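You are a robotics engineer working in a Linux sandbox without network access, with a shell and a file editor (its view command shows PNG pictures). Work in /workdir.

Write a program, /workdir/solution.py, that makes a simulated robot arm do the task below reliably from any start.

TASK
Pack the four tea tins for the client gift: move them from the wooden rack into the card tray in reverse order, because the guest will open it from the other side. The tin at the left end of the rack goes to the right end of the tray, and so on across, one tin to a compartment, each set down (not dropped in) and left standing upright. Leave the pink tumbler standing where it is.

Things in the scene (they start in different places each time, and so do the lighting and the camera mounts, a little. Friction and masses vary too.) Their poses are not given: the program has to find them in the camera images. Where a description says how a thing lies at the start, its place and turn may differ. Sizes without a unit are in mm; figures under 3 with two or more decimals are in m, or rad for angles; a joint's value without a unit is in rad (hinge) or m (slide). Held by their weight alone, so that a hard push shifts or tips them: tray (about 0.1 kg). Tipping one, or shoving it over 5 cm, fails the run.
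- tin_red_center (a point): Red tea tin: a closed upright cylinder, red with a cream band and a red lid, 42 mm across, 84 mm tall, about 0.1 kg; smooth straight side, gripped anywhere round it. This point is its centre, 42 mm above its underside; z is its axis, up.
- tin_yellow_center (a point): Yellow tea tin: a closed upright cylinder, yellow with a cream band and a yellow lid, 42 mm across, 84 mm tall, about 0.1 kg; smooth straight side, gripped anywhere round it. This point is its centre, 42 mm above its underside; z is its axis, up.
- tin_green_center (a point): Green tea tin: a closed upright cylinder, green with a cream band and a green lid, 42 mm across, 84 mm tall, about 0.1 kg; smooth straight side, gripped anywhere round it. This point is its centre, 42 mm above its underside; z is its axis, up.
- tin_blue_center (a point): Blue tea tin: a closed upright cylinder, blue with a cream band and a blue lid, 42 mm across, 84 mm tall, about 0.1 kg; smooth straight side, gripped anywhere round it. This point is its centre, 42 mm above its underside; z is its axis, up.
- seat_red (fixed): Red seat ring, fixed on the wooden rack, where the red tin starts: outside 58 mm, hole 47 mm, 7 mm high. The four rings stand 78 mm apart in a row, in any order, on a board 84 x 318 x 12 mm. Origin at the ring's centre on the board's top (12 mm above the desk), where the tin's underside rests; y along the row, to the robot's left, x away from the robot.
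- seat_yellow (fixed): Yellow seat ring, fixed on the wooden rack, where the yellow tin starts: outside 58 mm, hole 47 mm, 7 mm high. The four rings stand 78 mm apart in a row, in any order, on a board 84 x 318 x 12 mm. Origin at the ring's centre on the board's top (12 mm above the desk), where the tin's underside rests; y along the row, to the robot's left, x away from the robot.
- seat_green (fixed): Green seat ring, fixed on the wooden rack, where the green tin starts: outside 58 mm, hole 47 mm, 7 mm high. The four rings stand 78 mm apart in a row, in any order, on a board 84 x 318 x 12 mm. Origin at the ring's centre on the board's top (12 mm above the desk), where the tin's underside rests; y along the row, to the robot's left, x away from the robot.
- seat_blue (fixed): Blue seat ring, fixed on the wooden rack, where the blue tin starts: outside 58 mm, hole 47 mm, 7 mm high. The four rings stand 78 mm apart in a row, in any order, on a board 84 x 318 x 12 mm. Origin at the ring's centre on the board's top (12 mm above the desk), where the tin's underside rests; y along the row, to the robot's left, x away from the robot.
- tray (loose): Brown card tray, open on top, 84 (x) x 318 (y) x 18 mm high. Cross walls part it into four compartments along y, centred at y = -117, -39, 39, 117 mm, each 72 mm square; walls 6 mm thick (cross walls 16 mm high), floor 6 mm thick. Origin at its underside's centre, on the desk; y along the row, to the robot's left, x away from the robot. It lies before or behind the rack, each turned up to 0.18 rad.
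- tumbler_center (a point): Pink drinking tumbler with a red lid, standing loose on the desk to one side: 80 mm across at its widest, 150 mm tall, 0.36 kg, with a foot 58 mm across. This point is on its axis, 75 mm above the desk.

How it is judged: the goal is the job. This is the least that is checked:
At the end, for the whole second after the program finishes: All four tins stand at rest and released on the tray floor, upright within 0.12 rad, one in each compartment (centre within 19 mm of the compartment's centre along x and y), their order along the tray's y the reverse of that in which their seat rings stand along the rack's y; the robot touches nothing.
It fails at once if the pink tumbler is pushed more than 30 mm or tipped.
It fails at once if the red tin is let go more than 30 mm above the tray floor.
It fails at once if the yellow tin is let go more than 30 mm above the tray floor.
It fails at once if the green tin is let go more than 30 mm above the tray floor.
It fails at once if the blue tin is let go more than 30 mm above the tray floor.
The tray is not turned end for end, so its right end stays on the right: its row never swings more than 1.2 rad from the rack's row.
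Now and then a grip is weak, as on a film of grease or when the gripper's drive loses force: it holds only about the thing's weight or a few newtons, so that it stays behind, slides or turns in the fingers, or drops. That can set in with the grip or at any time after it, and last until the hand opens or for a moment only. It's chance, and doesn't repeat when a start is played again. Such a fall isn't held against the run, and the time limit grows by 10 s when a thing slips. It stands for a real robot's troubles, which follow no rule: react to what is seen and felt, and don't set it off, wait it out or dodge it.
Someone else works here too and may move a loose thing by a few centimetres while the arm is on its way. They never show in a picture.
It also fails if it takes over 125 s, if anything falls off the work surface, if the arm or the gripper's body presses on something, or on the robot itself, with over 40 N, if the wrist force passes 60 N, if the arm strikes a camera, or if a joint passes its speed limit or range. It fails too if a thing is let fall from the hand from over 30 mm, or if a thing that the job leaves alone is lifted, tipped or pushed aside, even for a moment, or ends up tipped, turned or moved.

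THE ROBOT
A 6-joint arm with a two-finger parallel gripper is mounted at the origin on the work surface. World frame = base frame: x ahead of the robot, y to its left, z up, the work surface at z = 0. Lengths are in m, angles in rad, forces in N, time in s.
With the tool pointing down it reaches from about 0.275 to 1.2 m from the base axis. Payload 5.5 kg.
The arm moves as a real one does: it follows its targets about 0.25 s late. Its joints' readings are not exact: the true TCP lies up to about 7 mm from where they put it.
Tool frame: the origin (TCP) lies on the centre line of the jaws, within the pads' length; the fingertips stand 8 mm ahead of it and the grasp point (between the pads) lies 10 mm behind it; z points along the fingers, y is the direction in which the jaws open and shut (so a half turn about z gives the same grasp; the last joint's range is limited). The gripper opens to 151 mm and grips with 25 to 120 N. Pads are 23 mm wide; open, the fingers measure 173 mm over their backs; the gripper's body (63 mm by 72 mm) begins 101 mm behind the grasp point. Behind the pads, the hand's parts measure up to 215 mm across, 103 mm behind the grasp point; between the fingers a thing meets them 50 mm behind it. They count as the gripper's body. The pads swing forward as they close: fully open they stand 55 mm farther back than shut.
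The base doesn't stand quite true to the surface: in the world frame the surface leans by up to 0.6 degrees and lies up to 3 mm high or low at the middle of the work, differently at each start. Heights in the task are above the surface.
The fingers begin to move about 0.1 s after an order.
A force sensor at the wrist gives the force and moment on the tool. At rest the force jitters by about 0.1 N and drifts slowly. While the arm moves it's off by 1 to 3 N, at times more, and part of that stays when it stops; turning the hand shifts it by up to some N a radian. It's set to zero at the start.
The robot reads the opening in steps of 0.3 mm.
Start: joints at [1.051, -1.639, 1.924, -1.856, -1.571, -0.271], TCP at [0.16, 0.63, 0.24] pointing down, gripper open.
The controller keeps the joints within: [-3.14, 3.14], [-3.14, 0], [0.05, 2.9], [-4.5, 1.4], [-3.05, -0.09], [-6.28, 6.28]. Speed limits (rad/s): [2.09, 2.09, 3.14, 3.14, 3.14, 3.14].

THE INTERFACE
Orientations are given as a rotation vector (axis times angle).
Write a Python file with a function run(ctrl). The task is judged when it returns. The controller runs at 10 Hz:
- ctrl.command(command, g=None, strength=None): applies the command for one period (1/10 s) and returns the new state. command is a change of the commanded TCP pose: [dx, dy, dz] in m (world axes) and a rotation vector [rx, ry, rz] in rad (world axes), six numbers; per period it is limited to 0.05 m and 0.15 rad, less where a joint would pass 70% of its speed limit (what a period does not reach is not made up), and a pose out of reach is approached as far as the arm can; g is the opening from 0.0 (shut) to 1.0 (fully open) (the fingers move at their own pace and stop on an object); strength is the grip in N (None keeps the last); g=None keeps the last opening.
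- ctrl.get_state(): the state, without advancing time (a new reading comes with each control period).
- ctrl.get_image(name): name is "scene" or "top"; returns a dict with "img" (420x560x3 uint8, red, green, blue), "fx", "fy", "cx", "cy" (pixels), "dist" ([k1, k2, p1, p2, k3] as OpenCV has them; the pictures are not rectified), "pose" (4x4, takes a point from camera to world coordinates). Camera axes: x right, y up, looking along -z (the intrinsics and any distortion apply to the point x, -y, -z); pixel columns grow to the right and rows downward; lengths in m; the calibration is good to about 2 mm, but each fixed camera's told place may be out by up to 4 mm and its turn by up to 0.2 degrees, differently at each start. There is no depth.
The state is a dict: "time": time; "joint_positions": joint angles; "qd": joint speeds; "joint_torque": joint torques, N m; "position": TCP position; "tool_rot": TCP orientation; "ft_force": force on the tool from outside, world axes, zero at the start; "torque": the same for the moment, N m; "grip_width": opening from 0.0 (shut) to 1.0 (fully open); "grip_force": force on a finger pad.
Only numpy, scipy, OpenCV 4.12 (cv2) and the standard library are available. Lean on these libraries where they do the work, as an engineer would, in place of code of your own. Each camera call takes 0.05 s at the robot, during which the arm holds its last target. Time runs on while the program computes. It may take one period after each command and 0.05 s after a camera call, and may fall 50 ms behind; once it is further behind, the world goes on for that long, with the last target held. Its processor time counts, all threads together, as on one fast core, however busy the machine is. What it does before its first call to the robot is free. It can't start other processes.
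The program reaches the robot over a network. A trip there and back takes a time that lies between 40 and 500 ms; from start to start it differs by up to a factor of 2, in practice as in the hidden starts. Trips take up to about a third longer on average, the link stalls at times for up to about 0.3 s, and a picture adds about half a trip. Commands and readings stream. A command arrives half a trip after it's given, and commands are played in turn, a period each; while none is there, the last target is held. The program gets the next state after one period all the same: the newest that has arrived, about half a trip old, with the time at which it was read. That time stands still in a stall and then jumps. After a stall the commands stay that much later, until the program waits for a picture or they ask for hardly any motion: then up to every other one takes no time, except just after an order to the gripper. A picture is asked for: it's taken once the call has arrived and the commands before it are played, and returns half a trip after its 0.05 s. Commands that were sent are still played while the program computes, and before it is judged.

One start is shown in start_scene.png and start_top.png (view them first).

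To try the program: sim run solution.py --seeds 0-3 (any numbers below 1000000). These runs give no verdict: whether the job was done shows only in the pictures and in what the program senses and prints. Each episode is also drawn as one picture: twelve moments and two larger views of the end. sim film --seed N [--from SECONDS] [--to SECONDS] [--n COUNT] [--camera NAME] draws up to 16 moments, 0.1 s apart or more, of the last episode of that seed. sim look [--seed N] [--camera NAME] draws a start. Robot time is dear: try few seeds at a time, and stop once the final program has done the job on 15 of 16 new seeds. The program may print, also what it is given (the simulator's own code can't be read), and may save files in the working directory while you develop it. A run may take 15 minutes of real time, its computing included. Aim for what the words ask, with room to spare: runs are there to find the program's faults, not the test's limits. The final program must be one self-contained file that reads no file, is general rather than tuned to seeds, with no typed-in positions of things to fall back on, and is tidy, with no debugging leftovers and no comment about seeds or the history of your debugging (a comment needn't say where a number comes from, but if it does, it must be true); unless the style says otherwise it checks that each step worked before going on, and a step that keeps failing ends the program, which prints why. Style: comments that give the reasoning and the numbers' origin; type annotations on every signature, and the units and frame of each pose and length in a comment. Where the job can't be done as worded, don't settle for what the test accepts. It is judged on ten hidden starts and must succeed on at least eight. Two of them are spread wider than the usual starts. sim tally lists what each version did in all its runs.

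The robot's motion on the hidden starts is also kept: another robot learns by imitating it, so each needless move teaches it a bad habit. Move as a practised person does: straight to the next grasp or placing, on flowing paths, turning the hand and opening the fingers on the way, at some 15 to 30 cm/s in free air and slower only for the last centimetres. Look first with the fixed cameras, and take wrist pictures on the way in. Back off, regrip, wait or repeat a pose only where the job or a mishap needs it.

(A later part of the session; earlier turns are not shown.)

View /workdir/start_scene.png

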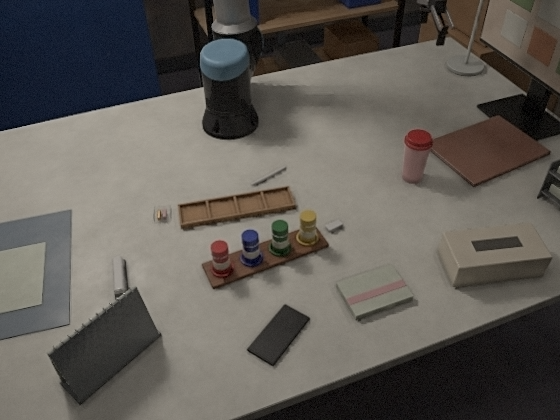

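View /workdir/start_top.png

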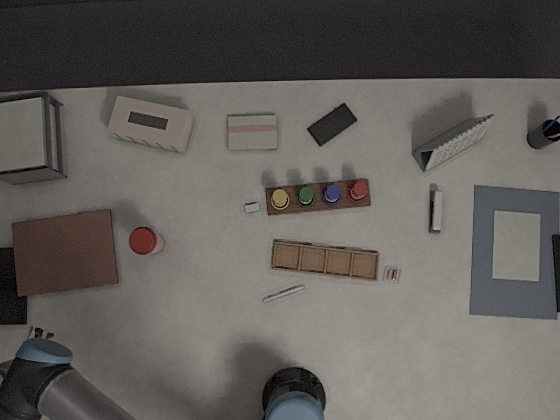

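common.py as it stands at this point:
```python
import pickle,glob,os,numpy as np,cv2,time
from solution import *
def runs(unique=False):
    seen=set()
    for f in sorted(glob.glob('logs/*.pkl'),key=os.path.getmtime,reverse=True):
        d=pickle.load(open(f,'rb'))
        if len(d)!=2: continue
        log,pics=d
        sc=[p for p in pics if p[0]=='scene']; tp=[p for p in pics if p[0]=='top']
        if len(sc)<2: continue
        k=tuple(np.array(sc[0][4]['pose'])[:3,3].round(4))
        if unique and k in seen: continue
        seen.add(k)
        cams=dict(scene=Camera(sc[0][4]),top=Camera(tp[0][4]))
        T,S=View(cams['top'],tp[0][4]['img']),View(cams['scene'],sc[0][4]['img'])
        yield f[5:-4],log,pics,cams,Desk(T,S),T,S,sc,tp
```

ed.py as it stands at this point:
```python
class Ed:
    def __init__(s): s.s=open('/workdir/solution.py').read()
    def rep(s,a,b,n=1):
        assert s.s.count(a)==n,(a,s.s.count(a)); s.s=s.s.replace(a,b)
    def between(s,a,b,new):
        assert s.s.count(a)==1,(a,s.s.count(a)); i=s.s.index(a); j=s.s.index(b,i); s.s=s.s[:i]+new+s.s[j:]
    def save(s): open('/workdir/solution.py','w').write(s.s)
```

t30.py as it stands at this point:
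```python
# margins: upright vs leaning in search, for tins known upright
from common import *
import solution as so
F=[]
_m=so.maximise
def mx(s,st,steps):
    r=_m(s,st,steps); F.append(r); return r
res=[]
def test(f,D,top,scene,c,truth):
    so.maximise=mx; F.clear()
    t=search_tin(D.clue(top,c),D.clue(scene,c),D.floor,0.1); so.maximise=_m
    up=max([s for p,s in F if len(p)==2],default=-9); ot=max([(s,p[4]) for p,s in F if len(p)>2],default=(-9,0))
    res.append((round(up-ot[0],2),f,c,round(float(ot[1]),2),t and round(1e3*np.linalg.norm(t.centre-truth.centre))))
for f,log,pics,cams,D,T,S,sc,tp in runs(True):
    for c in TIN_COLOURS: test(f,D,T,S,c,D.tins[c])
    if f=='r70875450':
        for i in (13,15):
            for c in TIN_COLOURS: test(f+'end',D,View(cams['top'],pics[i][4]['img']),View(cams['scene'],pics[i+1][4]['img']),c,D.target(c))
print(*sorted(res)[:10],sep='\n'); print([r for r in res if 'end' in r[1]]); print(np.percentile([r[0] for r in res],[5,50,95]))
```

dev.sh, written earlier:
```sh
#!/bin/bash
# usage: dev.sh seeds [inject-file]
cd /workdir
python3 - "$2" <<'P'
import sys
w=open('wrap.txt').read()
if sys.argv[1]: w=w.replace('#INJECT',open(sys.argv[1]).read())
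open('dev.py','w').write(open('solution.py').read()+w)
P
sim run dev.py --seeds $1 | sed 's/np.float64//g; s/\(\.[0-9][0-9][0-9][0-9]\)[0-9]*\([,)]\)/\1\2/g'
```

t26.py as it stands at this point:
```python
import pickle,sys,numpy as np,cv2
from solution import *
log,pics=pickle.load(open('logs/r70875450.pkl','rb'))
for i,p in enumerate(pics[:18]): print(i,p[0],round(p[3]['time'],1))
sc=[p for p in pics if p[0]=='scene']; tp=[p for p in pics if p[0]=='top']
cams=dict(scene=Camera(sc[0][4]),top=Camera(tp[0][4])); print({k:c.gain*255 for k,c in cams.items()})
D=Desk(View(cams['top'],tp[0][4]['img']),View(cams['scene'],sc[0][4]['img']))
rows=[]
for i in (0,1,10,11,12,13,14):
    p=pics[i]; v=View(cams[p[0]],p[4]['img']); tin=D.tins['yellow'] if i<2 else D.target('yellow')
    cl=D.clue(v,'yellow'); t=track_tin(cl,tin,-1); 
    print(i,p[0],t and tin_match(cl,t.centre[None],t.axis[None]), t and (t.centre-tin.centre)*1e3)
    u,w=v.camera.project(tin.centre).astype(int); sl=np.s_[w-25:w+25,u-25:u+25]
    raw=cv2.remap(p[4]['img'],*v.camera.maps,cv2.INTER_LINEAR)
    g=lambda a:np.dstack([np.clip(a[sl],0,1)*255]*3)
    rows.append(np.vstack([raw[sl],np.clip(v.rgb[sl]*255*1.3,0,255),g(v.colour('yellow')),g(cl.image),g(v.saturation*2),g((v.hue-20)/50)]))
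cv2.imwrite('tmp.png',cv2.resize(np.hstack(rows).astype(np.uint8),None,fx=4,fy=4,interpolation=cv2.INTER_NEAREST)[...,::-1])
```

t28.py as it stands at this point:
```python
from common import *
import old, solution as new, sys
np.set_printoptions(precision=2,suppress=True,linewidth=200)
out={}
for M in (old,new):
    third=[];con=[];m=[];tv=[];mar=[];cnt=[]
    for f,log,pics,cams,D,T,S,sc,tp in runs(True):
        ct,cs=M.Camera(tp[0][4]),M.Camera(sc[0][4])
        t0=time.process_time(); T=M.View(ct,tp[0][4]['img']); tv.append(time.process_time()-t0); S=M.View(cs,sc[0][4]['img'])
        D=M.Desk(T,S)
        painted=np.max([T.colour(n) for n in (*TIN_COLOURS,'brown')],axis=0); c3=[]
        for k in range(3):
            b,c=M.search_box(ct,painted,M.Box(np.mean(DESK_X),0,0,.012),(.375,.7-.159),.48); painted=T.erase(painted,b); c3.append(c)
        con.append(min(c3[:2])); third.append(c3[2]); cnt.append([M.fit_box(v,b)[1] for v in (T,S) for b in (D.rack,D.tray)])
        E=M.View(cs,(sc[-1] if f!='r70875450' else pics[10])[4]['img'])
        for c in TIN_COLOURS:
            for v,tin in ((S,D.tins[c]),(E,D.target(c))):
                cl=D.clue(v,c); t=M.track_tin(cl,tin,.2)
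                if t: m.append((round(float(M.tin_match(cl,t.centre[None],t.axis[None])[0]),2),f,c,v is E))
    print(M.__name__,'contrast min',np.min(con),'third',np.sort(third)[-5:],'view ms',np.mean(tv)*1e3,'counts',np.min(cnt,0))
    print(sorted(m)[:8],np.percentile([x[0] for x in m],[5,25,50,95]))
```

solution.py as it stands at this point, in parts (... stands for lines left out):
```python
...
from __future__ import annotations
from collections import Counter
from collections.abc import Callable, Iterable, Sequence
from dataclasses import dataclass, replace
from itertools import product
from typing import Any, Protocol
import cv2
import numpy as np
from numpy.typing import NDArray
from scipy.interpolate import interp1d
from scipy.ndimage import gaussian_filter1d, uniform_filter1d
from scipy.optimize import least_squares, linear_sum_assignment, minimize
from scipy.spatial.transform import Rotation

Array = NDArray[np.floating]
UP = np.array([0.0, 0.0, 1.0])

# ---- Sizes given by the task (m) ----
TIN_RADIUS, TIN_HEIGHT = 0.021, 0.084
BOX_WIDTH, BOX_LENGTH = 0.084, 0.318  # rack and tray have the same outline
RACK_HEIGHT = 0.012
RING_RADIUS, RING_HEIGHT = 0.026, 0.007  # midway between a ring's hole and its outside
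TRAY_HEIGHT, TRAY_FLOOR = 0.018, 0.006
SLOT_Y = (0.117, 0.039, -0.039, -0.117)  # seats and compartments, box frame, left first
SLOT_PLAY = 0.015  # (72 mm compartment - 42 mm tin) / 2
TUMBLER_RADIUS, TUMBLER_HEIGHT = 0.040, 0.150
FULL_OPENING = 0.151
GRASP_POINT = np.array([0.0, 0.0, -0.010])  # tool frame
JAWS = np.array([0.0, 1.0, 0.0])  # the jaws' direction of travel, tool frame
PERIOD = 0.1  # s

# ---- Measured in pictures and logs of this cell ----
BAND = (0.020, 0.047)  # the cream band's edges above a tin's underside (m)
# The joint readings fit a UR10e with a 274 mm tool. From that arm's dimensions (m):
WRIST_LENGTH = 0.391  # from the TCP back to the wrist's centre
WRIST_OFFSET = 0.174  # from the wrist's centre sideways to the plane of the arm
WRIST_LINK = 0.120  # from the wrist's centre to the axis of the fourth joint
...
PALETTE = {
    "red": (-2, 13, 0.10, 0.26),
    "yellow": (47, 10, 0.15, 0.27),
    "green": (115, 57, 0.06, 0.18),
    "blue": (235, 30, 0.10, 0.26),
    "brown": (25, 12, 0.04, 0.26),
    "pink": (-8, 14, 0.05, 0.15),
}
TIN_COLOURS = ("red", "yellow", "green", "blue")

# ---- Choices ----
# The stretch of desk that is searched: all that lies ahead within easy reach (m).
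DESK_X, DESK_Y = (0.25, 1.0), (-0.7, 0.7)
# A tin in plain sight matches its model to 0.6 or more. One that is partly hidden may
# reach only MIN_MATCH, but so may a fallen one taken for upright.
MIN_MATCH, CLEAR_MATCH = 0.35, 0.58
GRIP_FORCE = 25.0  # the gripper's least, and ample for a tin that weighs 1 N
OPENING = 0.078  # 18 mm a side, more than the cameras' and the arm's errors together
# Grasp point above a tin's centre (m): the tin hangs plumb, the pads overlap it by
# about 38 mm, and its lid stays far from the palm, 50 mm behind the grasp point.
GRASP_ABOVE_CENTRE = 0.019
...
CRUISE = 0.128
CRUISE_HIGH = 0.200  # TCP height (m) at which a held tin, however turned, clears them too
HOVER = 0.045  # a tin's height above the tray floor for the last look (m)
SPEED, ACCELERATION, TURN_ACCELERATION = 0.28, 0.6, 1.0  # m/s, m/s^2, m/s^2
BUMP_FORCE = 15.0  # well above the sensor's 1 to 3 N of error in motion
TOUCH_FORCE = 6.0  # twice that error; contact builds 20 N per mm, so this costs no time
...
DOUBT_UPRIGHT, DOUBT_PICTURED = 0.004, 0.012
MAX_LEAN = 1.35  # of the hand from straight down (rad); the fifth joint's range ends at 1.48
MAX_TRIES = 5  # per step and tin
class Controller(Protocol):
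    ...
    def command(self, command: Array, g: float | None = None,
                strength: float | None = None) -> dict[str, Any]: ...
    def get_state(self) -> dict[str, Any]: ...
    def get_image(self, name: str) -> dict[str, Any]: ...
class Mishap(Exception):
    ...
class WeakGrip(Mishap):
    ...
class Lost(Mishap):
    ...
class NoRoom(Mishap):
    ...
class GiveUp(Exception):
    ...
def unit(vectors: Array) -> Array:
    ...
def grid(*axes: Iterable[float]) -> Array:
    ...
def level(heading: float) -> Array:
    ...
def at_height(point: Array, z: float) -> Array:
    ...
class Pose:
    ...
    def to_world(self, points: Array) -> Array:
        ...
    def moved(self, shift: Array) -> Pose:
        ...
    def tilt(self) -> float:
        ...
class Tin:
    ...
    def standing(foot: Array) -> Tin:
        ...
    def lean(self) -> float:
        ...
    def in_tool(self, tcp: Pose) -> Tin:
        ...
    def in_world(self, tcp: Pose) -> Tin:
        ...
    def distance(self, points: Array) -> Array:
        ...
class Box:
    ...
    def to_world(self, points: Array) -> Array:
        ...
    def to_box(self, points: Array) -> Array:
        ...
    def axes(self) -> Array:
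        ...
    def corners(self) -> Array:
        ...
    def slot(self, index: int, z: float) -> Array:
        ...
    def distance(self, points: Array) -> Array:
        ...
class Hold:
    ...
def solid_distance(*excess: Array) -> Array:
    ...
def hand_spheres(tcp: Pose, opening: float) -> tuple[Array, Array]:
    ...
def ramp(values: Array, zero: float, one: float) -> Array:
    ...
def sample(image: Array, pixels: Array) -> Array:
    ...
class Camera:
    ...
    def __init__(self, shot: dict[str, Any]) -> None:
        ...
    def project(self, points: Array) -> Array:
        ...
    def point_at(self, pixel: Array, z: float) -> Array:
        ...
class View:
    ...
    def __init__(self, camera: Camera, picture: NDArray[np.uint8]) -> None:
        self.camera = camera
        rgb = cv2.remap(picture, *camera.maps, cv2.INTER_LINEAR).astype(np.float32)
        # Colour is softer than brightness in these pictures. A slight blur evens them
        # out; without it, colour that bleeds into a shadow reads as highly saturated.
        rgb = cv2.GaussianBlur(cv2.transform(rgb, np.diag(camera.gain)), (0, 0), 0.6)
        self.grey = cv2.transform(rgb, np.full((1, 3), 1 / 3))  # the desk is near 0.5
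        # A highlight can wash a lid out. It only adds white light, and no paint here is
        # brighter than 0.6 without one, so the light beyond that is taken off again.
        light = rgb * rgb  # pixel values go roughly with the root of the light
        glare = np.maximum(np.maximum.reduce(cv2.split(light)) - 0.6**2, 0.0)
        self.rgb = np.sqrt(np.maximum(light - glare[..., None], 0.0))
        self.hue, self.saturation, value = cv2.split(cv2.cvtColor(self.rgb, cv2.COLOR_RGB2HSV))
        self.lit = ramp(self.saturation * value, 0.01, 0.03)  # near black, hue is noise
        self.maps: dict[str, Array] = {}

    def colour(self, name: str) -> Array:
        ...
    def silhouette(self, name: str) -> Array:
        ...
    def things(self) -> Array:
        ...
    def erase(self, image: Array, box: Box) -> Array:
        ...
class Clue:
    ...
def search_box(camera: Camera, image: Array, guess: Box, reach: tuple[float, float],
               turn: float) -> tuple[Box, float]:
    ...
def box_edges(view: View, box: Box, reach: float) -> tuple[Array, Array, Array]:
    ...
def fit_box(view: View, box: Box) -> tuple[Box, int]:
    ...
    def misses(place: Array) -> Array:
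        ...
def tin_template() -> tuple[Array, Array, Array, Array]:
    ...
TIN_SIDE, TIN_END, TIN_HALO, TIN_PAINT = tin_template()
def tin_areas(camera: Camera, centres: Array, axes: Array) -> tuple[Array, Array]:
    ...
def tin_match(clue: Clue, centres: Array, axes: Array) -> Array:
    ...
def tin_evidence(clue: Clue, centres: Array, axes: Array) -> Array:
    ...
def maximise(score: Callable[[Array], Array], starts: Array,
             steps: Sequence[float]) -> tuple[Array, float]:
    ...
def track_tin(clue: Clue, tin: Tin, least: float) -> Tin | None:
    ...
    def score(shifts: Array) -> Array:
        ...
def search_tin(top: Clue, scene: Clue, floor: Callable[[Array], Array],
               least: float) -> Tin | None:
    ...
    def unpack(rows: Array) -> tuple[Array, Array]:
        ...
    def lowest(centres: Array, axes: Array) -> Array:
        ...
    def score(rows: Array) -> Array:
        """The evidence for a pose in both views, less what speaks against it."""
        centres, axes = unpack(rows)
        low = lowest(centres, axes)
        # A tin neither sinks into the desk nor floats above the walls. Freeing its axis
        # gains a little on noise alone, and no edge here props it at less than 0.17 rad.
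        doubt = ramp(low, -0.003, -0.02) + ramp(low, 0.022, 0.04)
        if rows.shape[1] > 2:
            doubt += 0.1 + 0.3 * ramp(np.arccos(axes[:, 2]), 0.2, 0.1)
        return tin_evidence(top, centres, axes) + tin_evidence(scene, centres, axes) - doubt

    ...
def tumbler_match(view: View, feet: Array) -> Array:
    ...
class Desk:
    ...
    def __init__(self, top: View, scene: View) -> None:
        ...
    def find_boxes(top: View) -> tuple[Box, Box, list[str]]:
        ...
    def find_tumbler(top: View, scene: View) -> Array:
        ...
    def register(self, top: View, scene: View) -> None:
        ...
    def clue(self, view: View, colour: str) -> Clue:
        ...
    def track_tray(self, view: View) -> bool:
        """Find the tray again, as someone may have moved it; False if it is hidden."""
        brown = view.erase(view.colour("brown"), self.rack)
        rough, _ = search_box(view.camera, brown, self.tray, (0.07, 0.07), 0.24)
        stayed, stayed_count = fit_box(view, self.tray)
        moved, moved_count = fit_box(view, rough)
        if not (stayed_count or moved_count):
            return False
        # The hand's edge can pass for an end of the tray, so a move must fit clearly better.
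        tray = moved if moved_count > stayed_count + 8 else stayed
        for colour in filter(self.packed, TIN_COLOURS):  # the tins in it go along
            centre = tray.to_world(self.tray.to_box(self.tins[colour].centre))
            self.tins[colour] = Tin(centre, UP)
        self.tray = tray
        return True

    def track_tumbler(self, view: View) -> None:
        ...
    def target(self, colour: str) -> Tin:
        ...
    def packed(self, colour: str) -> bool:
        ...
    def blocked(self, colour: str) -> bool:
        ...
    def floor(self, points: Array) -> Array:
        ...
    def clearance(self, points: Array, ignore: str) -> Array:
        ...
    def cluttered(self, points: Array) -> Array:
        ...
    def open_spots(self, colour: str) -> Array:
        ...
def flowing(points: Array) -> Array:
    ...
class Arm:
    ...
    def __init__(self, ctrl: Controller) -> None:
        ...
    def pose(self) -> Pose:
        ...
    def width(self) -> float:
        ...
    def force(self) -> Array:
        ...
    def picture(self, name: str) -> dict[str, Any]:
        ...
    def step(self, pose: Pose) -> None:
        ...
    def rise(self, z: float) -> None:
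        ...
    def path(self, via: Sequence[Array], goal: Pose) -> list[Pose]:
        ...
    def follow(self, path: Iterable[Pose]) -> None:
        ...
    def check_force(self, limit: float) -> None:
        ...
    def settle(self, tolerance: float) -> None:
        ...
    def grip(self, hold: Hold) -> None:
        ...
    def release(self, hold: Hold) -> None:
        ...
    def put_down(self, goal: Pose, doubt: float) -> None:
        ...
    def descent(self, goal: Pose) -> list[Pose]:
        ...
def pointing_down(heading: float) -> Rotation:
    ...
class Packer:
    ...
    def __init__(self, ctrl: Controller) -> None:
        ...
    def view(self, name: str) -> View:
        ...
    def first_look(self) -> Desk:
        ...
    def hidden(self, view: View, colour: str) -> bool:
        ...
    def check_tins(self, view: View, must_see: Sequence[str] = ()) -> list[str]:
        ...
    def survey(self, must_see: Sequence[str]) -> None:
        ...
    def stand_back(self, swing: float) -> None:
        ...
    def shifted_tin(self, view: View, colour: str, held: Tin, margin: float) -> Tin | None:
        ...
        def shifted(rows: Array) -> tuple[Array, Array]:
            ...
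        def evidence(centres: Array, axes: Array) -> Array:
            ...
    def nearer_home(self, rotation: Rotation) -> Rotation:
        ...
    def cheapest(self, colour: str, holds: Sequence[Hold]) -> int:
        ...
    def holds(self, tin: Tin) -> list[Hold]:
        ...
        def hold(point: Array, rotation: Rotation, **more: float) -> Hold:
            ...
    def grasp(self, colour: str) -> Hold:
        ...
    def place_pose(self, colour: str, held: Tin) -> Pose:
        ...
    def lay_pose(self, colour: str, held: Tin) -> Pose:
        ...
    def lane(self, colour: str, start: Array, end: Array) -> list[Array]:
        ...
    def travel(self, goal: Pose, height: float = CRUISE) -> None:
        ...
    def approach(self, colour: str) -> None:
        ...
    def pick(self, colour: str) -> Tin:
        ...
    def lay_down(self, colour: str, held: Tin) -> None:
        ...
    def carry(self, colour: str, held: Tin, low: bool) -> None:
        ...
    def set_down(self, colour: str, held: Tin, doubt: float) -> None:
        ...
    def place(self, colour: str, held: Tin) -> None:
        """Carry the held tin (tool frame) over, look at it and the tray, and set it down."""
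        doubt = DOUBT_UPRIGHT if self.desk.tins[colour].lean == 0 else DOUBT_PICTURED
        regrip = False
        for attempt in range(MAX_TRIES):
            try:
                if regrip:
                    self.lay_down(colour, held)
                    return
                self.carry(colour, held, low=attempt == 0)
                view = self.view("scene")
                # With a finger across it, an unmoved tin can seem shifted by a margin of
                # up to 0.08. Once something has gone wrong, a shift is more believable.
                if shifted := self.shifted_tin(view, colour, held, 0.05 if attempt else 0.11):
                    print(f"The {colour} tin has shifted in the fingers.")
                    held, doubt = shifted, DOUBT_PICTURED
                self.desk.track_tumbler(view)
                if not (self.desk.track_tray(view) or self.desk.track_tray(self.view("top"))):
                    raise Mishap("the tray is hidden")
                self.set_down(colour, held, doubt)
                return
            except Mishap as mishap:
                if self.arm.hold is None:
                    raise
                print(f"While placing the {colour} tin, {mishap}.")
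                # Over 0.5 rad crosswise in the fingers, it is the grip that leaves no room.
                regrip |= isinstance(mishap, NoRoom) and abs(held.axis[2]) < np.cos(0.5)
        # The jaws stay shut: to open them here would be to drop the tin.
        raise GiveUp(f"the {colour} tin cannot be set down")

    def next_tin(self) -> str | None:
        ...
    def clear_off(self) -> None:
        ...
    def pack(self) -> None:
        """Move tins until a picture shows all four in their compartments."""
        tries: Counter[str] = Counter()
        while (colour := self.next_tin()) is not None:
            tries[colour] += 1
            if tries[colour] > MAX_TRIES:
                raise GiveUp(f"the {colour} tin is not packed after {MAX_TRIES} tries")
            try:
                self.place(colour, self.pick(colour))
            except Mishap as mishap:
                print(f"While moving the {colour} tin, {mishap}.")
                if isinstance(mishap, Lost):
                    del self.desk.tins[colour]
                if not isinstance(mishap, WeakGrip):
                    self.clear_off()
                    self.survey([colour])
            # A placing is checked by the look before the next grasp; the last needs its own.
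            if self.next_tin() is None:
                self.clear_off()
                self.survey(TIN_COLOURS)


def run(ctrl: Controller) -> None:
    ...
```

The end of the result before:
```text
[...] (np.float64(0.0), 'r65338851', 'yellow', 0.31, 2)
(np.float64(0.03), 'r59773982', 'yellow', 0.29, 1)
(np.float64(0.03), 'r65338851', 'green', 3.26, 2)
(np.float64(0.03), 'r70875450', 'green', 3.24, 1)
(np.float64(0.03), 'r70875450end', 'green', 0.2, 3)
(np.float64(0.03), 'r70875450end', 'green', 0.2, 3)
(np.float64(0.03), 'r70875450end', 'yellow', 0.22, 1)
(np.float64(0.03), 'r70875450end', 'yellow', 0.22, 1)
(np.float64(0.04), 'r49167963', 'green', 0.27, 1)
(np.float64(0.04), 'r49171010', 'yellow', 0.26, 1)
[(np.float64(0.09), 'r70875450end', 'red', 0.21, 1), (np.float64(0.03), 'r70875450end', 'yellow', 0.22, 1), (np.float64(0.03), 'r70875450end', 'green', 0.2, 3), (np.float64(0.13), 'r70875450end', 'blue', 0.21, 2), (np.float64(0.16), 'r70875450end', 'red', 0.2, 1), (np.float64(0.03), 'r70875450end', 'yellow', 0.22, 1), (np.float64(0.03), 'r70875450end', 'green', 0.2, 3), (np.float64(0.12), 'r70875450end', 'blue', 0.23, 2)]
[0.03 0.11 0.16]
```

```bash
cd /workdir && cat > t31.py <<'P'
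from common import *
import solution as so
F=[]
_m=so.maximise
def mx(s,st,steps):
    r=_m(s,st,steps); F.append(r); return r
ims=[]
for f,log,pics,cams,D,T,S,sc,tp in runs():
    last={}
    for i in range(2,len(pics)-1):
        if pics[i][0]=='top' and pics[i+1][0]=='scene':
            top,scene=View(cams['top'],pics[i][4]['img']),View(cams['scene'],pics[i+1][4]['img'])
            for c in TIN_COLOURS:
                so.maximise=mx; F.clear()
                t=search_tin(D.clue(top,c),D.clue(scene,c),D.floor,0.1); so.maximise=_m
                if t is None: continue
                up=max([s for p,s in F if len(p)==2],default=-9); ot=max([(s,p[4]) for p,s in F if len(p)>2],default=(-9,0))
                if up-ot[0]<0.03 and not(c in last and np.linalg.norm(last[c]-t.centre)<.004):
                    last[c]=t.centre
                    print(len(ims),f,i,c,'up %.2f other %.2f lean %.2f'%(up,ot[0],ot[1]))
                    tiles=[]
                    for v in (top,scene):
                        u,w=v.camera.project(t.centre).astype(int); tiles.append(np.clip(v.rgb[w-25:w+25,u-25:u+25]*330,0,255))
                    im=cv2.resize(np.vstack(tiles).astype(np.uint8),None,fx=3,fy=3,interpolation=cv2.INTER_CUBIC); cv2.putText(im,str(len(ims)),(3,15),0,.5,(255,255,0)); ims.append(im)
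while len(ims)%9: ims.append(ims[0]*0)
cv2.imwrite('tmp.png',np.vstack([np.hstack(ims[i:i+9]) for i in range(0,len(ims),9)])[...,::-1])
P
python3 t31.py
```

View /workdir/tmp.png

```text
0 r70875450 13 yellow up 0.49 other 0.46 lean 0.22
1 r70875450 13 green up 0.54 other 0.51 lean 0.20
2 r70875450 20 yellow up -9.00 other 0.57 lean 1.58
3 r70875450 27 yellow up -0.02 other 0.20 lean 1.52
4 r70875450 29 yellow up 0.47 other 0.46 lean 0.22
5 r70875450 38 yellow up 0.43 other 0.46 lean 0.31
6 r70875450 51 yellow up 0.49 other 0.48 lean 0.23
7 r70875450 53 yellow up 0.47 other 0.49 lean 0.27
8 r65338851 8 green up 0.61 other 0.60 lean 0.26
9 r64675437 8 red up 0.01 other 0.75 lean 1.66
10 r64663833 4 green up 0.03 other 0.17 lean 0.83
11 r64663833 6 red up -0.13 other 0.73 lean 1.56
12 r61262313 6 blue up -0.14 other 0.48 lean 1.49
13 r61244109 6 yellow up -0.17 other 0.45 lean 1.61
14 r60702406 4 red up 0.16 other 0.81 lean 1.58
15 r60067423 6 green up -0.10 other 0.58 lean 1.52
16 r59773982 4 red up -0.13 other 0.66 lean 1.26
17 r59773982 6 yellow up 0.12 other 0.21 lean 0.78
18 r59773982 6 green up 0.00 other 0.20 lean 0.82
19 r59759083 6 red up -0.03 other 0.48 lean 1.52
20 r59698722 6 green up -0.12 other 0.39 lean 1.53
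21 r59698722 16 yellow up 0.59 other 0.57 lean 0.21
22 r59418202 4 yellow up 0.22 other 0.24 lean 3.24
23 r59418202 6 green up -0.14 other 0.58 lean 1.49
24 r59394451 6 blue up -0.04 other 0.54 lean 1.33
25 r59168129 8 blue up -0.04 other 0.33 lean 1.41
26 r56537720 10 yellow up 0.01 other 0.68 lean 1.46
27 r56125771 8 green up -9.00 other 0.71 lean 1.58
28 r56125771 10 yellow up 0.59 other 0.57 lean 0.21
29 r55989618 8 yellow up 0.51 other 0.52 lean 0.40
30 r55916793 8 green up 0.04 other 0.38 lean 1.26
31 r55916793 10 green up -9.00 other 0.66 lean 1.45
32 r55916793 12 green up -9.00 other 0.66 lean 1.58
33 r55840254 8 blue up -0.03 other 0.88 lean 1.67
34 r55481508 4 red up -9.00 other 0.77 lean 1.59
35 r55481508 6 red up -0.18 other 0.82 lean 1.56
36 r53774907 10 green up 0.14 other 0.41 lean 1.17
37 r53618755 8 green up -0.17 other 0.55 lean 1.60
38 r53601523 8 yellow up 0.17 other 0.61 lean 1.45
39 r46151205 10 yellow up 0.12 other 0.11 lean 3.20
40 r46064508 16 green up 0.22 other 0.76 lean 1.43
```

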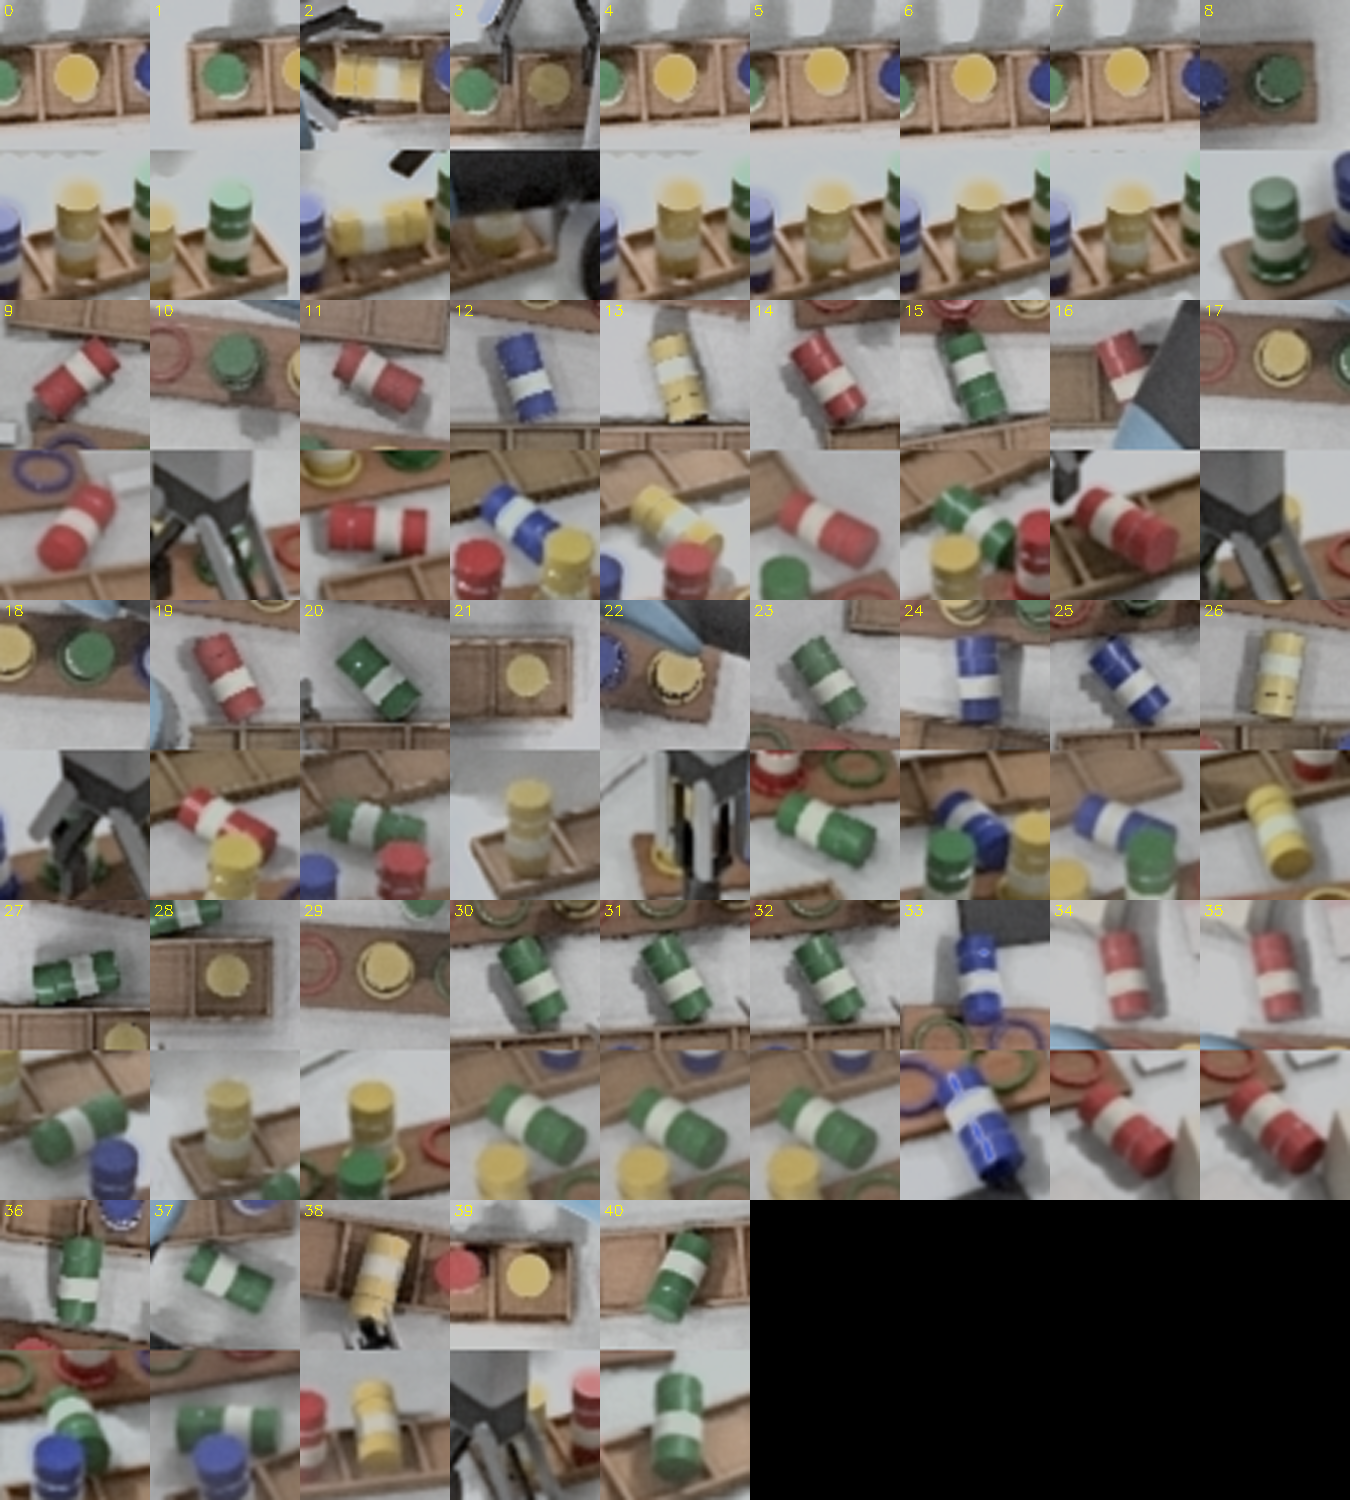

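```bash
cd /workdir && python3 - <<'P'
from ed import Ed
e=Ed()
e.between('''        # A tin neither sinks into''','''        return tin_evidence(top''','''        # A tin neither sinks into the desk nor floats above the walls. Freeing its axis
        # gains up to 0.13 on an upright tin, and about 0.4 or more on a fallen one. No edge
        # here props it at less than 0.17 rad.
        doubt = ramp(low, -0.003, -0.02) + ramp(low, 0.022, 0.04)
        if rows.shape[1] > 2:
            doubt += 0.2 + 0.3 * ramp(np.arccos(axes[:, 2]), 0.2, 0.1)
''')
e.save()
P
cat > t32.py <<'P'
from common import *
import solution as so, types
res=[]
for f,log,pics,cams,D,T,S,sc,tp in runs():
    grip=None
    for p in sc[1:]:
        n=p[1]; st=p[3]
        if not(log[n-1][1]==0 and abs(st['grip_width']*.151-.042)<.004): continue
        k=n-1
        while log[k][1]==0: k-=1
        g=log[k+3][2]; gp=np.array(g['position'])
        if Pose(gp,Rotation.from_rotvec(g['tool_rot'])).tilt>.05: continue
        c=min(TIN_COLOURS,key=lambda c:np.linalg.norm((D.tins[c].centre-gp)[:2]))
        if np.linalg.norm((D.tins[c].centre-gp)[:2])>.012: continue
        P=Pose(np.array(st['position']),Rotation.from_rotvec(st['tool_rot']))
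        held=Tin(np.array([0,0,.009]),-UP)
        v=View(cams['scene'],p[4]['img']); cl=D.clue(v,c)
        ev=lambda C,A: tin_evidence(cl,P.to_world(C),P.rotation.apply(A))
        def shifted(rows):
            turns=Rotation.from_rotvec(rows[:,1:]*JAWS); C=turns.apply(held.centre-rows[:,:1]*held.axis-GRASP_POINT); return C+GRASP_POINT,turns.apply(held.axis)
        off=np.linspace(-.006,.006,7)[:,None]*JAWS
        un=ev(held.centre+off,np.tile(held.axis,(7,1))).max()
        sh,mv=maximise(lambda r:ev(*shifted(r)),grid(np.arange(-.015,.04,.005),np.linspace(-.75,.75,11)),(.003,.1))
        res.append((round(float(mv-max(un,0)),3),f,c,round(float(un),2),round(sh[0]*1e3),round(float(sh[1]),2)))
res.sort(reverse=True); print(len(res)); print(*res[:14],sep='\n'); print(np.percentile([r[0] for r in res],[50,75,90,95]), np.percentile([r[3] for r in res],[0,5,50,95]))
print([r for r in res if r[1]=='r70875450'])
P
python3 t32.py
```

```text
138
(0.073, 'r46197726', 'red', 0.19, -6, 0.01)
(0.069, 'r49167347', 'red', 0.2, -6, 0.04)
(0.059, 'r49157444', 'red', 0.34, 1, 0.13)
(0.053, 'r46192190', 'red', 0.31, 1, 0.19)
(0.049, 'r52781829', 'red', 0.16, -5, 0.01)
(0.046, 'r65309698', 'green', 0.21, -8, 0.08)
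(0.046, 'r64477827', 'yellow', 0.16, -6, 0.08)
(0.04, 'r49157444', 'green', 0.28, 2, 0.14)
(0.037, 'r46192190', 'green', 0.29, 3, 0.09)
(0.035, 'r64477827', 'blue', 0.19, -6, 0.03)
(0.032, 'r65309698', 'green', 0.21, -9, 0.08)
(0.03, 'r59394451', 'red', 0.26, -4, 0.09)
(0.024, 'r56125771', 'yellow', 0.23, -5, 0.09)
(0.024, 'r55840254', 'green', 0.26, -4, 0.08)
[-0.0265  0.004   0.0219  0.0409] [0.05   0.19   0.32   0.4115]
[(0.018, 'r70875450', 'blue', 0.22, -2, 0.14), (0.001, 'r70875450', 'red', 0.24, -4, 0.05), (-0.028, 'r70875450', 'yellow', 0.05, -4, 0.03), (-0.09, 'r70875450', 'green', 0.34, -2, 0.01)]
```

```bash
cd /workdir && cat > t33.py <<'P'
from common import *
res=[]
for f,log,pics,cams,D,T,S,sc,tp in runs(True):
    t0=D.tray
    for p in sc[1:]:
        n=p[1]; v=View(cams['scene'],p[4]['img']); D.tray=t0
        box=t0
        for reach in (7.,3.): pts,nn,ed=box_edges(v,box,reach)
        b,c=fit_box(v,t0); ok=D.track_tray(v)
        res.append((c,len(pts),int(np.isclose(np.abs(pts[:,1]),BOX_LENGTH/2).sum()),f,log[n-1][1]==0,ok,round(1e3*max(np.linalg.norm(D.tray.slot(i,0)-t0.slot(i,0)) for i in (0,3)),1)))
res.sort(); print(len(res)); print(*res[:14],sep='\n'); print(np.percentile([r[-1] for r in res],[50,90,99,100])); print(sorted(res,key=lambda r:r[2])[:8])
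P
python3 t33.py
```

```text
359
(49, 50, 12, 'r70875450', True, True, np.float64(1.1))
(50, 53, 12, 'r70875450', False, True, np.float64(1.1))
(51, 57, 12, 'r70875450', False, True, np.float64(1.2))
(52, 90, 16, 'r53601523', False, True, np.float64(2.9))
(56, 75, 20, 'r61244109', False, True, np.float64(2.2))
(57, 81, 21, 'r53601523', False, True, np.float64(1.6))
(57, 83, 22, 'r52781829', True, True, np.float64(0.8))
(58, 76, 12, 'r53601523', False, True, np.float64(4.1))
(58, 79, 19, 'r53618755', False, True, np.float64(1.3))
(58, 81, 22, 'r53601523', True, True, np.float64(1.3))
(58, 82, 18, 'r53601523', False, True, np.float64(3.1))
(59, 81, 19, 'r53618755', True, True, np.float64(1.1))
(60, 70, 12, 'r53601523', True, True, np.float64(3.2))
(62, 95, 19, 'r53618755', False, True, np.float64(1.8))
[1.9  4.12 5.8  6.3 ]
[(49, 50, 12, 'r70875450', True, True, np.float64(1.1)), (50, 53, 12, 'r70875450', False, True, np.float64(1.1)), (51, 57, 12, 'r70875450', False, True, np.float64(1.2)), (58, 76, 12, 'r53601523', False, True, np.float64(4.1)), (60, 70, 12, 'r53601523', True, True, np.float64(3.2)), (70, 79, 12, 'r61262313', False, True, np.float64(4.0)), (66, 80, 15, 'r61244109', False, True, np.float64(2.9)), (84, 88, 15, 'r70875450', False, True, np.float64(1.2))]
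```

```bash
cd /workdir && python3 - <<'P'
from ed import Ed
e=Ed()
e.rep('''        tray = moved if moved_count > stayed_count + 8 else stayed
''','''        tray = moved if moved_count > stayed_count + 8 else stayed
        # A partly hidden outline fits up to 6 mm off, so within that the old place is better.
        shifts = [tray.slot(end, 0.0) - self.tray.slot(end, 0.0) for end in (0, 3)]
        if np.linalg.norm(shifts, axis=1).max() < 0.006:
            return True
''')
e.between('''                if not (self.desk.track_tray(view) or''','''                self.set_down(colour, held, doubt)''','''                # If both cameras' sight of the tray is blocked, its last known place must do:
                # a landing on a wall is felt, and a wrong compartment is seen afterwards.
                if not self.desk.track_tray(view):
                    self.desk.track_tray(self.view("top"))
''')
e.rep('''PERIOD = 0.1  # s
''','''PERIOD, TIME_LIMIT = 0.1, 125.0  # s
''')
e.rep('''            try:
                self.place(colour, self.pick(colour))
''','''            if self.arm.state["time"] > TIME_LIMIT - 12:  # a tin and its check take about 12 s
                self.clear_off()
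                raise GiveUp(f"there is no time left to pack the {colour} tin")
            try:
                self.place(colour, self.pick(colour))
''')
e.rep("# ---- Sizes given by the task (m) ----","# ---- Given by the task (lengths in m) ----")
e.rep('''# A tin in plain sight matches its model to 0.6 or more. One that is partly hidden may
''','''# A tin in plain sight mostly matches its model to 0.6 or more. One that is partly hidden may
''')
e.save()
P
python3 t24.py; python3 t30.py | cut -c1-200 | head -4; ./dev.sh 103
```

```text
same {'ok': 28} [0. 0.] 0.64
dark {'ok': 28} [ 1.6 14.1] 0.57
bright {'ok': 28} [ 0.3 10. ] 0.63
warm {'ok': 28} [ 0.2 10. ] 0.64
cool {'ok': 28} [ 0.3 14.1] 0.64
gam {'ok': 28} [ 1.2 10. ] 0.41
gam2 {'ok': 28} [ 0.9 10. ] 0.55
noise {'ok': 26, 'the outlines of the rack and the tray are not clear': 2} [ 6.1 14.1] 0.52
pale {'ok': 28} [ 1.1 10. ] 0.4
(np.float64(0.1), 'r65338851', 'yellow', 0.31, 2)
(np.float64(0.13), 'r59773982', 'yellow', 0.29, 1)
(np.float64(0.13), 'r65338851', 'green', 3.26, 2)
(np.float64(0.13), 'r70875450', 'green', 3.24, 1)
seed 103: ran (43.91 s, 0.55 s of it while the program computed)
  peaks (forces smoothed over 0.04 s; joint_speed as a share of its limit): {'wrist_N': 20.38, 'joint_speed': 0.3}
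  printed:
    6.0 DBG grip (array([668.6, 148.9,  63. ]), 0.0, 0.042)
    15.0 DBG grip (array([698.7, -83.2,  63. ]), 0.0, 0.042)
    24.4 DBG grip (array([678.7,  71.6,  63. ]), 0.0, 0.042)
    33.0 DBG grip (array([688.7,  -5.8,  63. ]), 0.0, 0.042)
    42.2 DBG survey {}
    42.2 All four tins are seen standing in the tray, in reverse order.
    END  red top [-2.4  0.2] scene [-0.5  0.9]; yellow top [-2.7 -2.1] scene [-0.6 -1. ]; green top [-1.3 -3.2] scene [-0.7 -3.2]; blue top [-1.6 -0. ] scene [-0.2  1.4];
    /workdir/logs/r76295423.pkl
seed 103 drawn, picture: /workdir/pics/film_71_103.png
1 run
```

```bash
cd /workdir && sed -i 's/r70875450/r76295423/; s/for i in (0,1,10,11,12,13,14)/for i in (0,1,9,10,12,13,14)/' t26.py && python3 t26.py | tail -8
for cap in 0.6 0.55 0.5; do sed "s/0\.6\*\*2/$cap**2/" solution.py > old.py; sed 's/for M in (old,new)/for M in (old,)/' t28.py > t28b.py; echo $cap; python3 t28b.py; done
```

View /workdir/tmp.png

```text
{'scene': array([1.1184211, 1.1915888, 1.314433 ], dtype=float32), 'top': array([1.1697247, 1.2259616, 1.314433 ], dtype=float32)}
0 top [0.81301723] [-3.71333313  0.20150757  0.        ]
1 scene [0.65621358] [ 1.49997139 -0.60407639  0.        ]
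9 scene [0.46511266] [ 2.75752258 -2.41818237  0.        ]
10 scene [0.54899908] [ 2.78952026 -2.61978149  0.        ]
12 scene [0.5767394] [ 3.77526855 -0.69158936  0.        ]
13 top [0.77880534] [-2.625 -2.25   0.   ]
14 scene [0.61688166] [ 3.02270508 -2.2800293   0.        ]
0.6
old contrast min 0.6924583911895752 third [0.32 0.32 0.34 0.36 0.39] view ms 8.705961928571451 counts [ 82 101  60  90]
[(0.62, 'r61262313', 'yellow', True), (0.62, 'r76295423', 'blue', True), (0.62, 'r76295423', 'yellow', True), (0.63, 'r49167963', 'green', True), (0.63, 'r52389534', 'blue', True), (0.64, 'r49171010', 'blue', True), (0.64, 'r52378438', 'yellow', True), (0.64, 'r52389534', 'yellow', False)] [0.65 0.71 0.75 0.84]
0.55
old contrast min 0.6924583911895752 third [0.32 0.32 0.35 0.36 0.39] view ms 10.135463178571438 counts [ 82 101  60  90]
[(0.62, 'r61262313', 'yellow', True), (0.63, 'r49167963', 'green', True), (0.63, 'r52389534', 'yellow', False), (0.63, 'r76295423', 'yellow', True), (0.64, 'r52378438', 'yellow', True), (0.64, 'r52389534', 'blue', True), (0.64, 'r53618755', 'green', True), (0.65, 'r49171010', 'blue', True)] [0.65 0.71 0.75 0.84]
0.5
old contrast min 0.6920139789581299 third [0.32 0.32 0.35 0.36 0.39] view ms 9.899047714285855 counts [ 82 101  62  98]
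[(0.6, 'r52389534', 'yellow', False), (0.61, 'r61262313', 'yellow', True), (0.62, 'r65346387', 'yellow', True), (0.63, 'r52378438', 'yellow', True), (0.64, 'r49167963', 'yellow', True), (0.64, 'r52315574', 'yellow', False), (0.64, 'r53618755', 'green', True), (0.64, 'r65346387', 'yellow', False)] [0.65 0.71 0.75 0.84]
```

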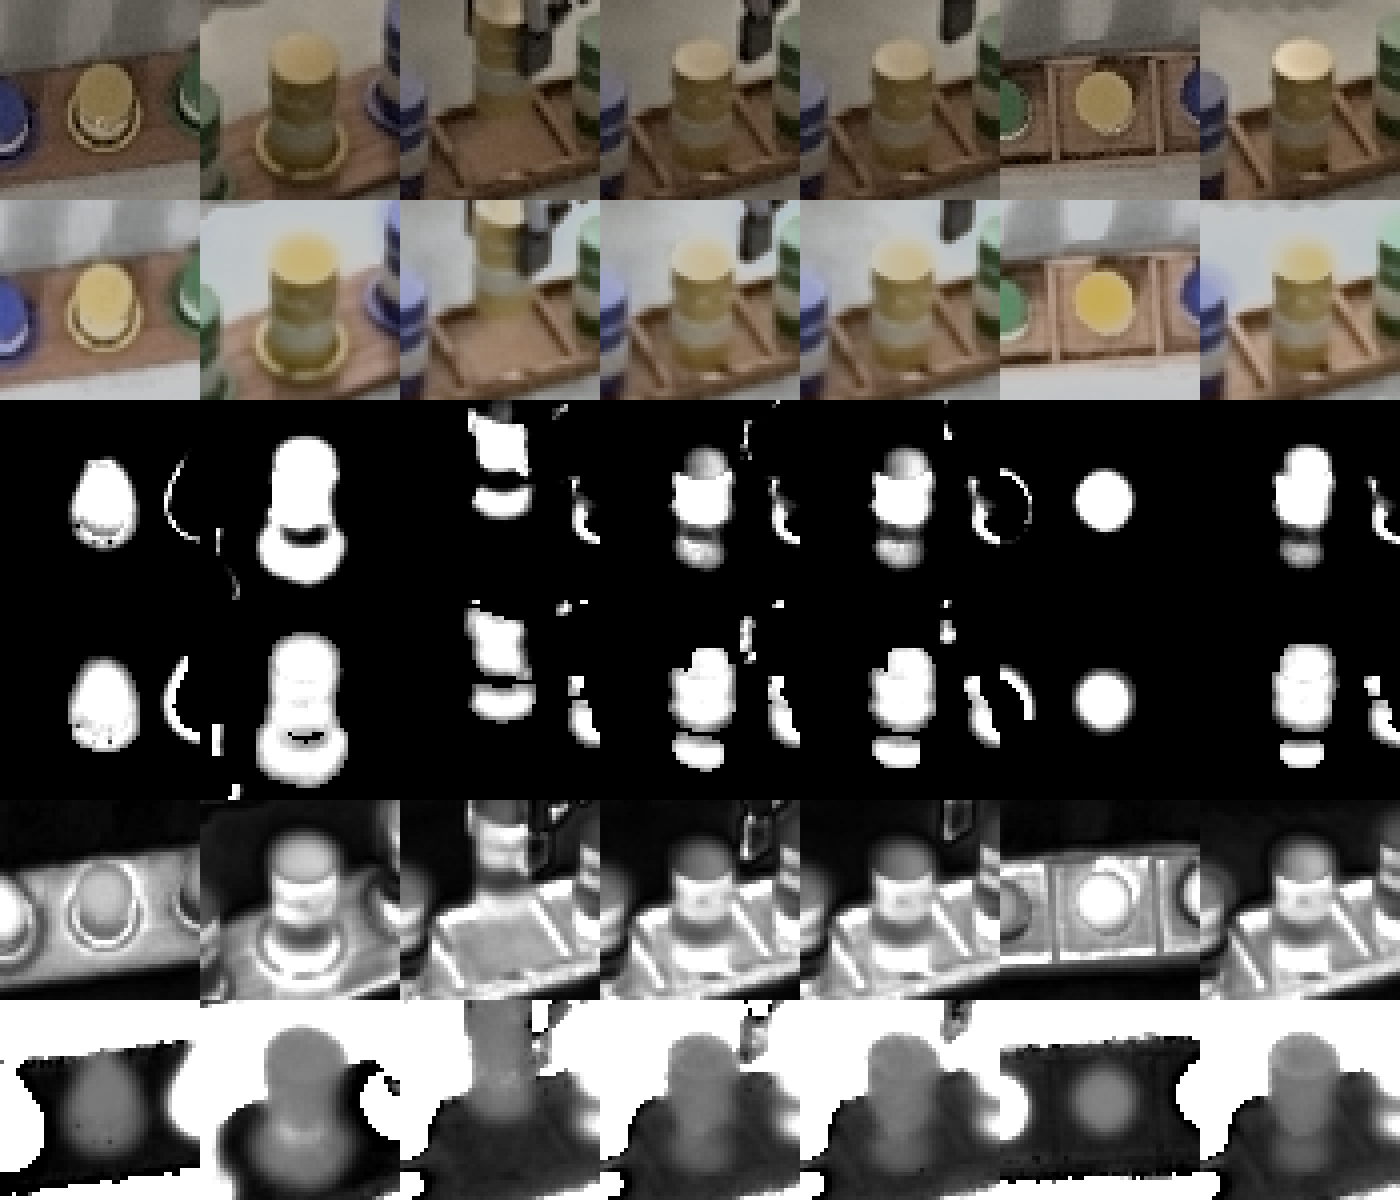

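```bash
cd /workdir && python3 - <<'P'
from ed import Ed
e=Ed()
e.rep('''        # A highlight can wash a lid out. It only adds white light, and no paint here is
        # brighter than 0.6 without one, so the light beyond that is taken off again.
''','''        # A highlight can wash a lid out. It only adds white light, so white is taken off
        # again until no pixel is more than a tenth brighter than the desk.
''')
e.rep("0.6**2","0.55**2")
e.save()
P
cat > t34.py <<'P'
from common import *
R=[]
for f,log,pics,cams,D,T,S,sc,tp in runs():
    last={}
    for i in range(2,len(pics)-1):
        if pics[i][0]=='top' and pics[i+1][0]=='scene':
            top,scene=View(cams['top'],pics[i][4]['img']),View(cams['scene'],pics[i+1][4]['img'])
            for c in TIN_COLOURS:
                t=search_tin(D.clue(top,c),D.clue(scene,c),D.floor,0.3)
                if t is None or t.lean==0 or (c in last and np.linalg.norm(last[c]-t.centre)<.004): continue
                last[c]=t.centre
                C=at_height(t.centre,.048)+grid(*[np.arange(-.07,.07,.003)]*2,[0]); m=tin_match(D.clue(scene,c),C,np.tile(UP,(len(C),1)))
                R.append((round(float(m.max()),2),f,c,round(t.lean,2),round(1e3*np.linalg.norm((C[m.argmax()]-t.centre)[:2]))))
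print(*sorted(R,reverse=True)[:12],sep='\n'); print(len(R))
P
python3 t34.py
```

```text
(0.66, 'r55840254', 'blue', 1.68, 60)
(0.61, 'r59773982', 'red', 1.26, 50)
(0.61, 'r55481508', 'red', 1.58, 71)
(0.6, 'r55481508', 'red', 1.55, 69)
(0.59, 'r64663833', 'red', 1.57, 51)
(0.57, 'r60702406', 'red', 1.57, 59)
(0.57, 'r59418202', 'green', 1.49, 65)
(0.53, 'r70875450', 'yellow', 1.57, 39)
(0.51, 'r64675437', 'red', 1.66, 84)
(0.51, 'r56125771', 'green', 1.59, 89)
(0.5, 'r55916793', 'green', 1.46, 59)
(0.5, 'r55916793', 'green', 1.26, 50)
25
```

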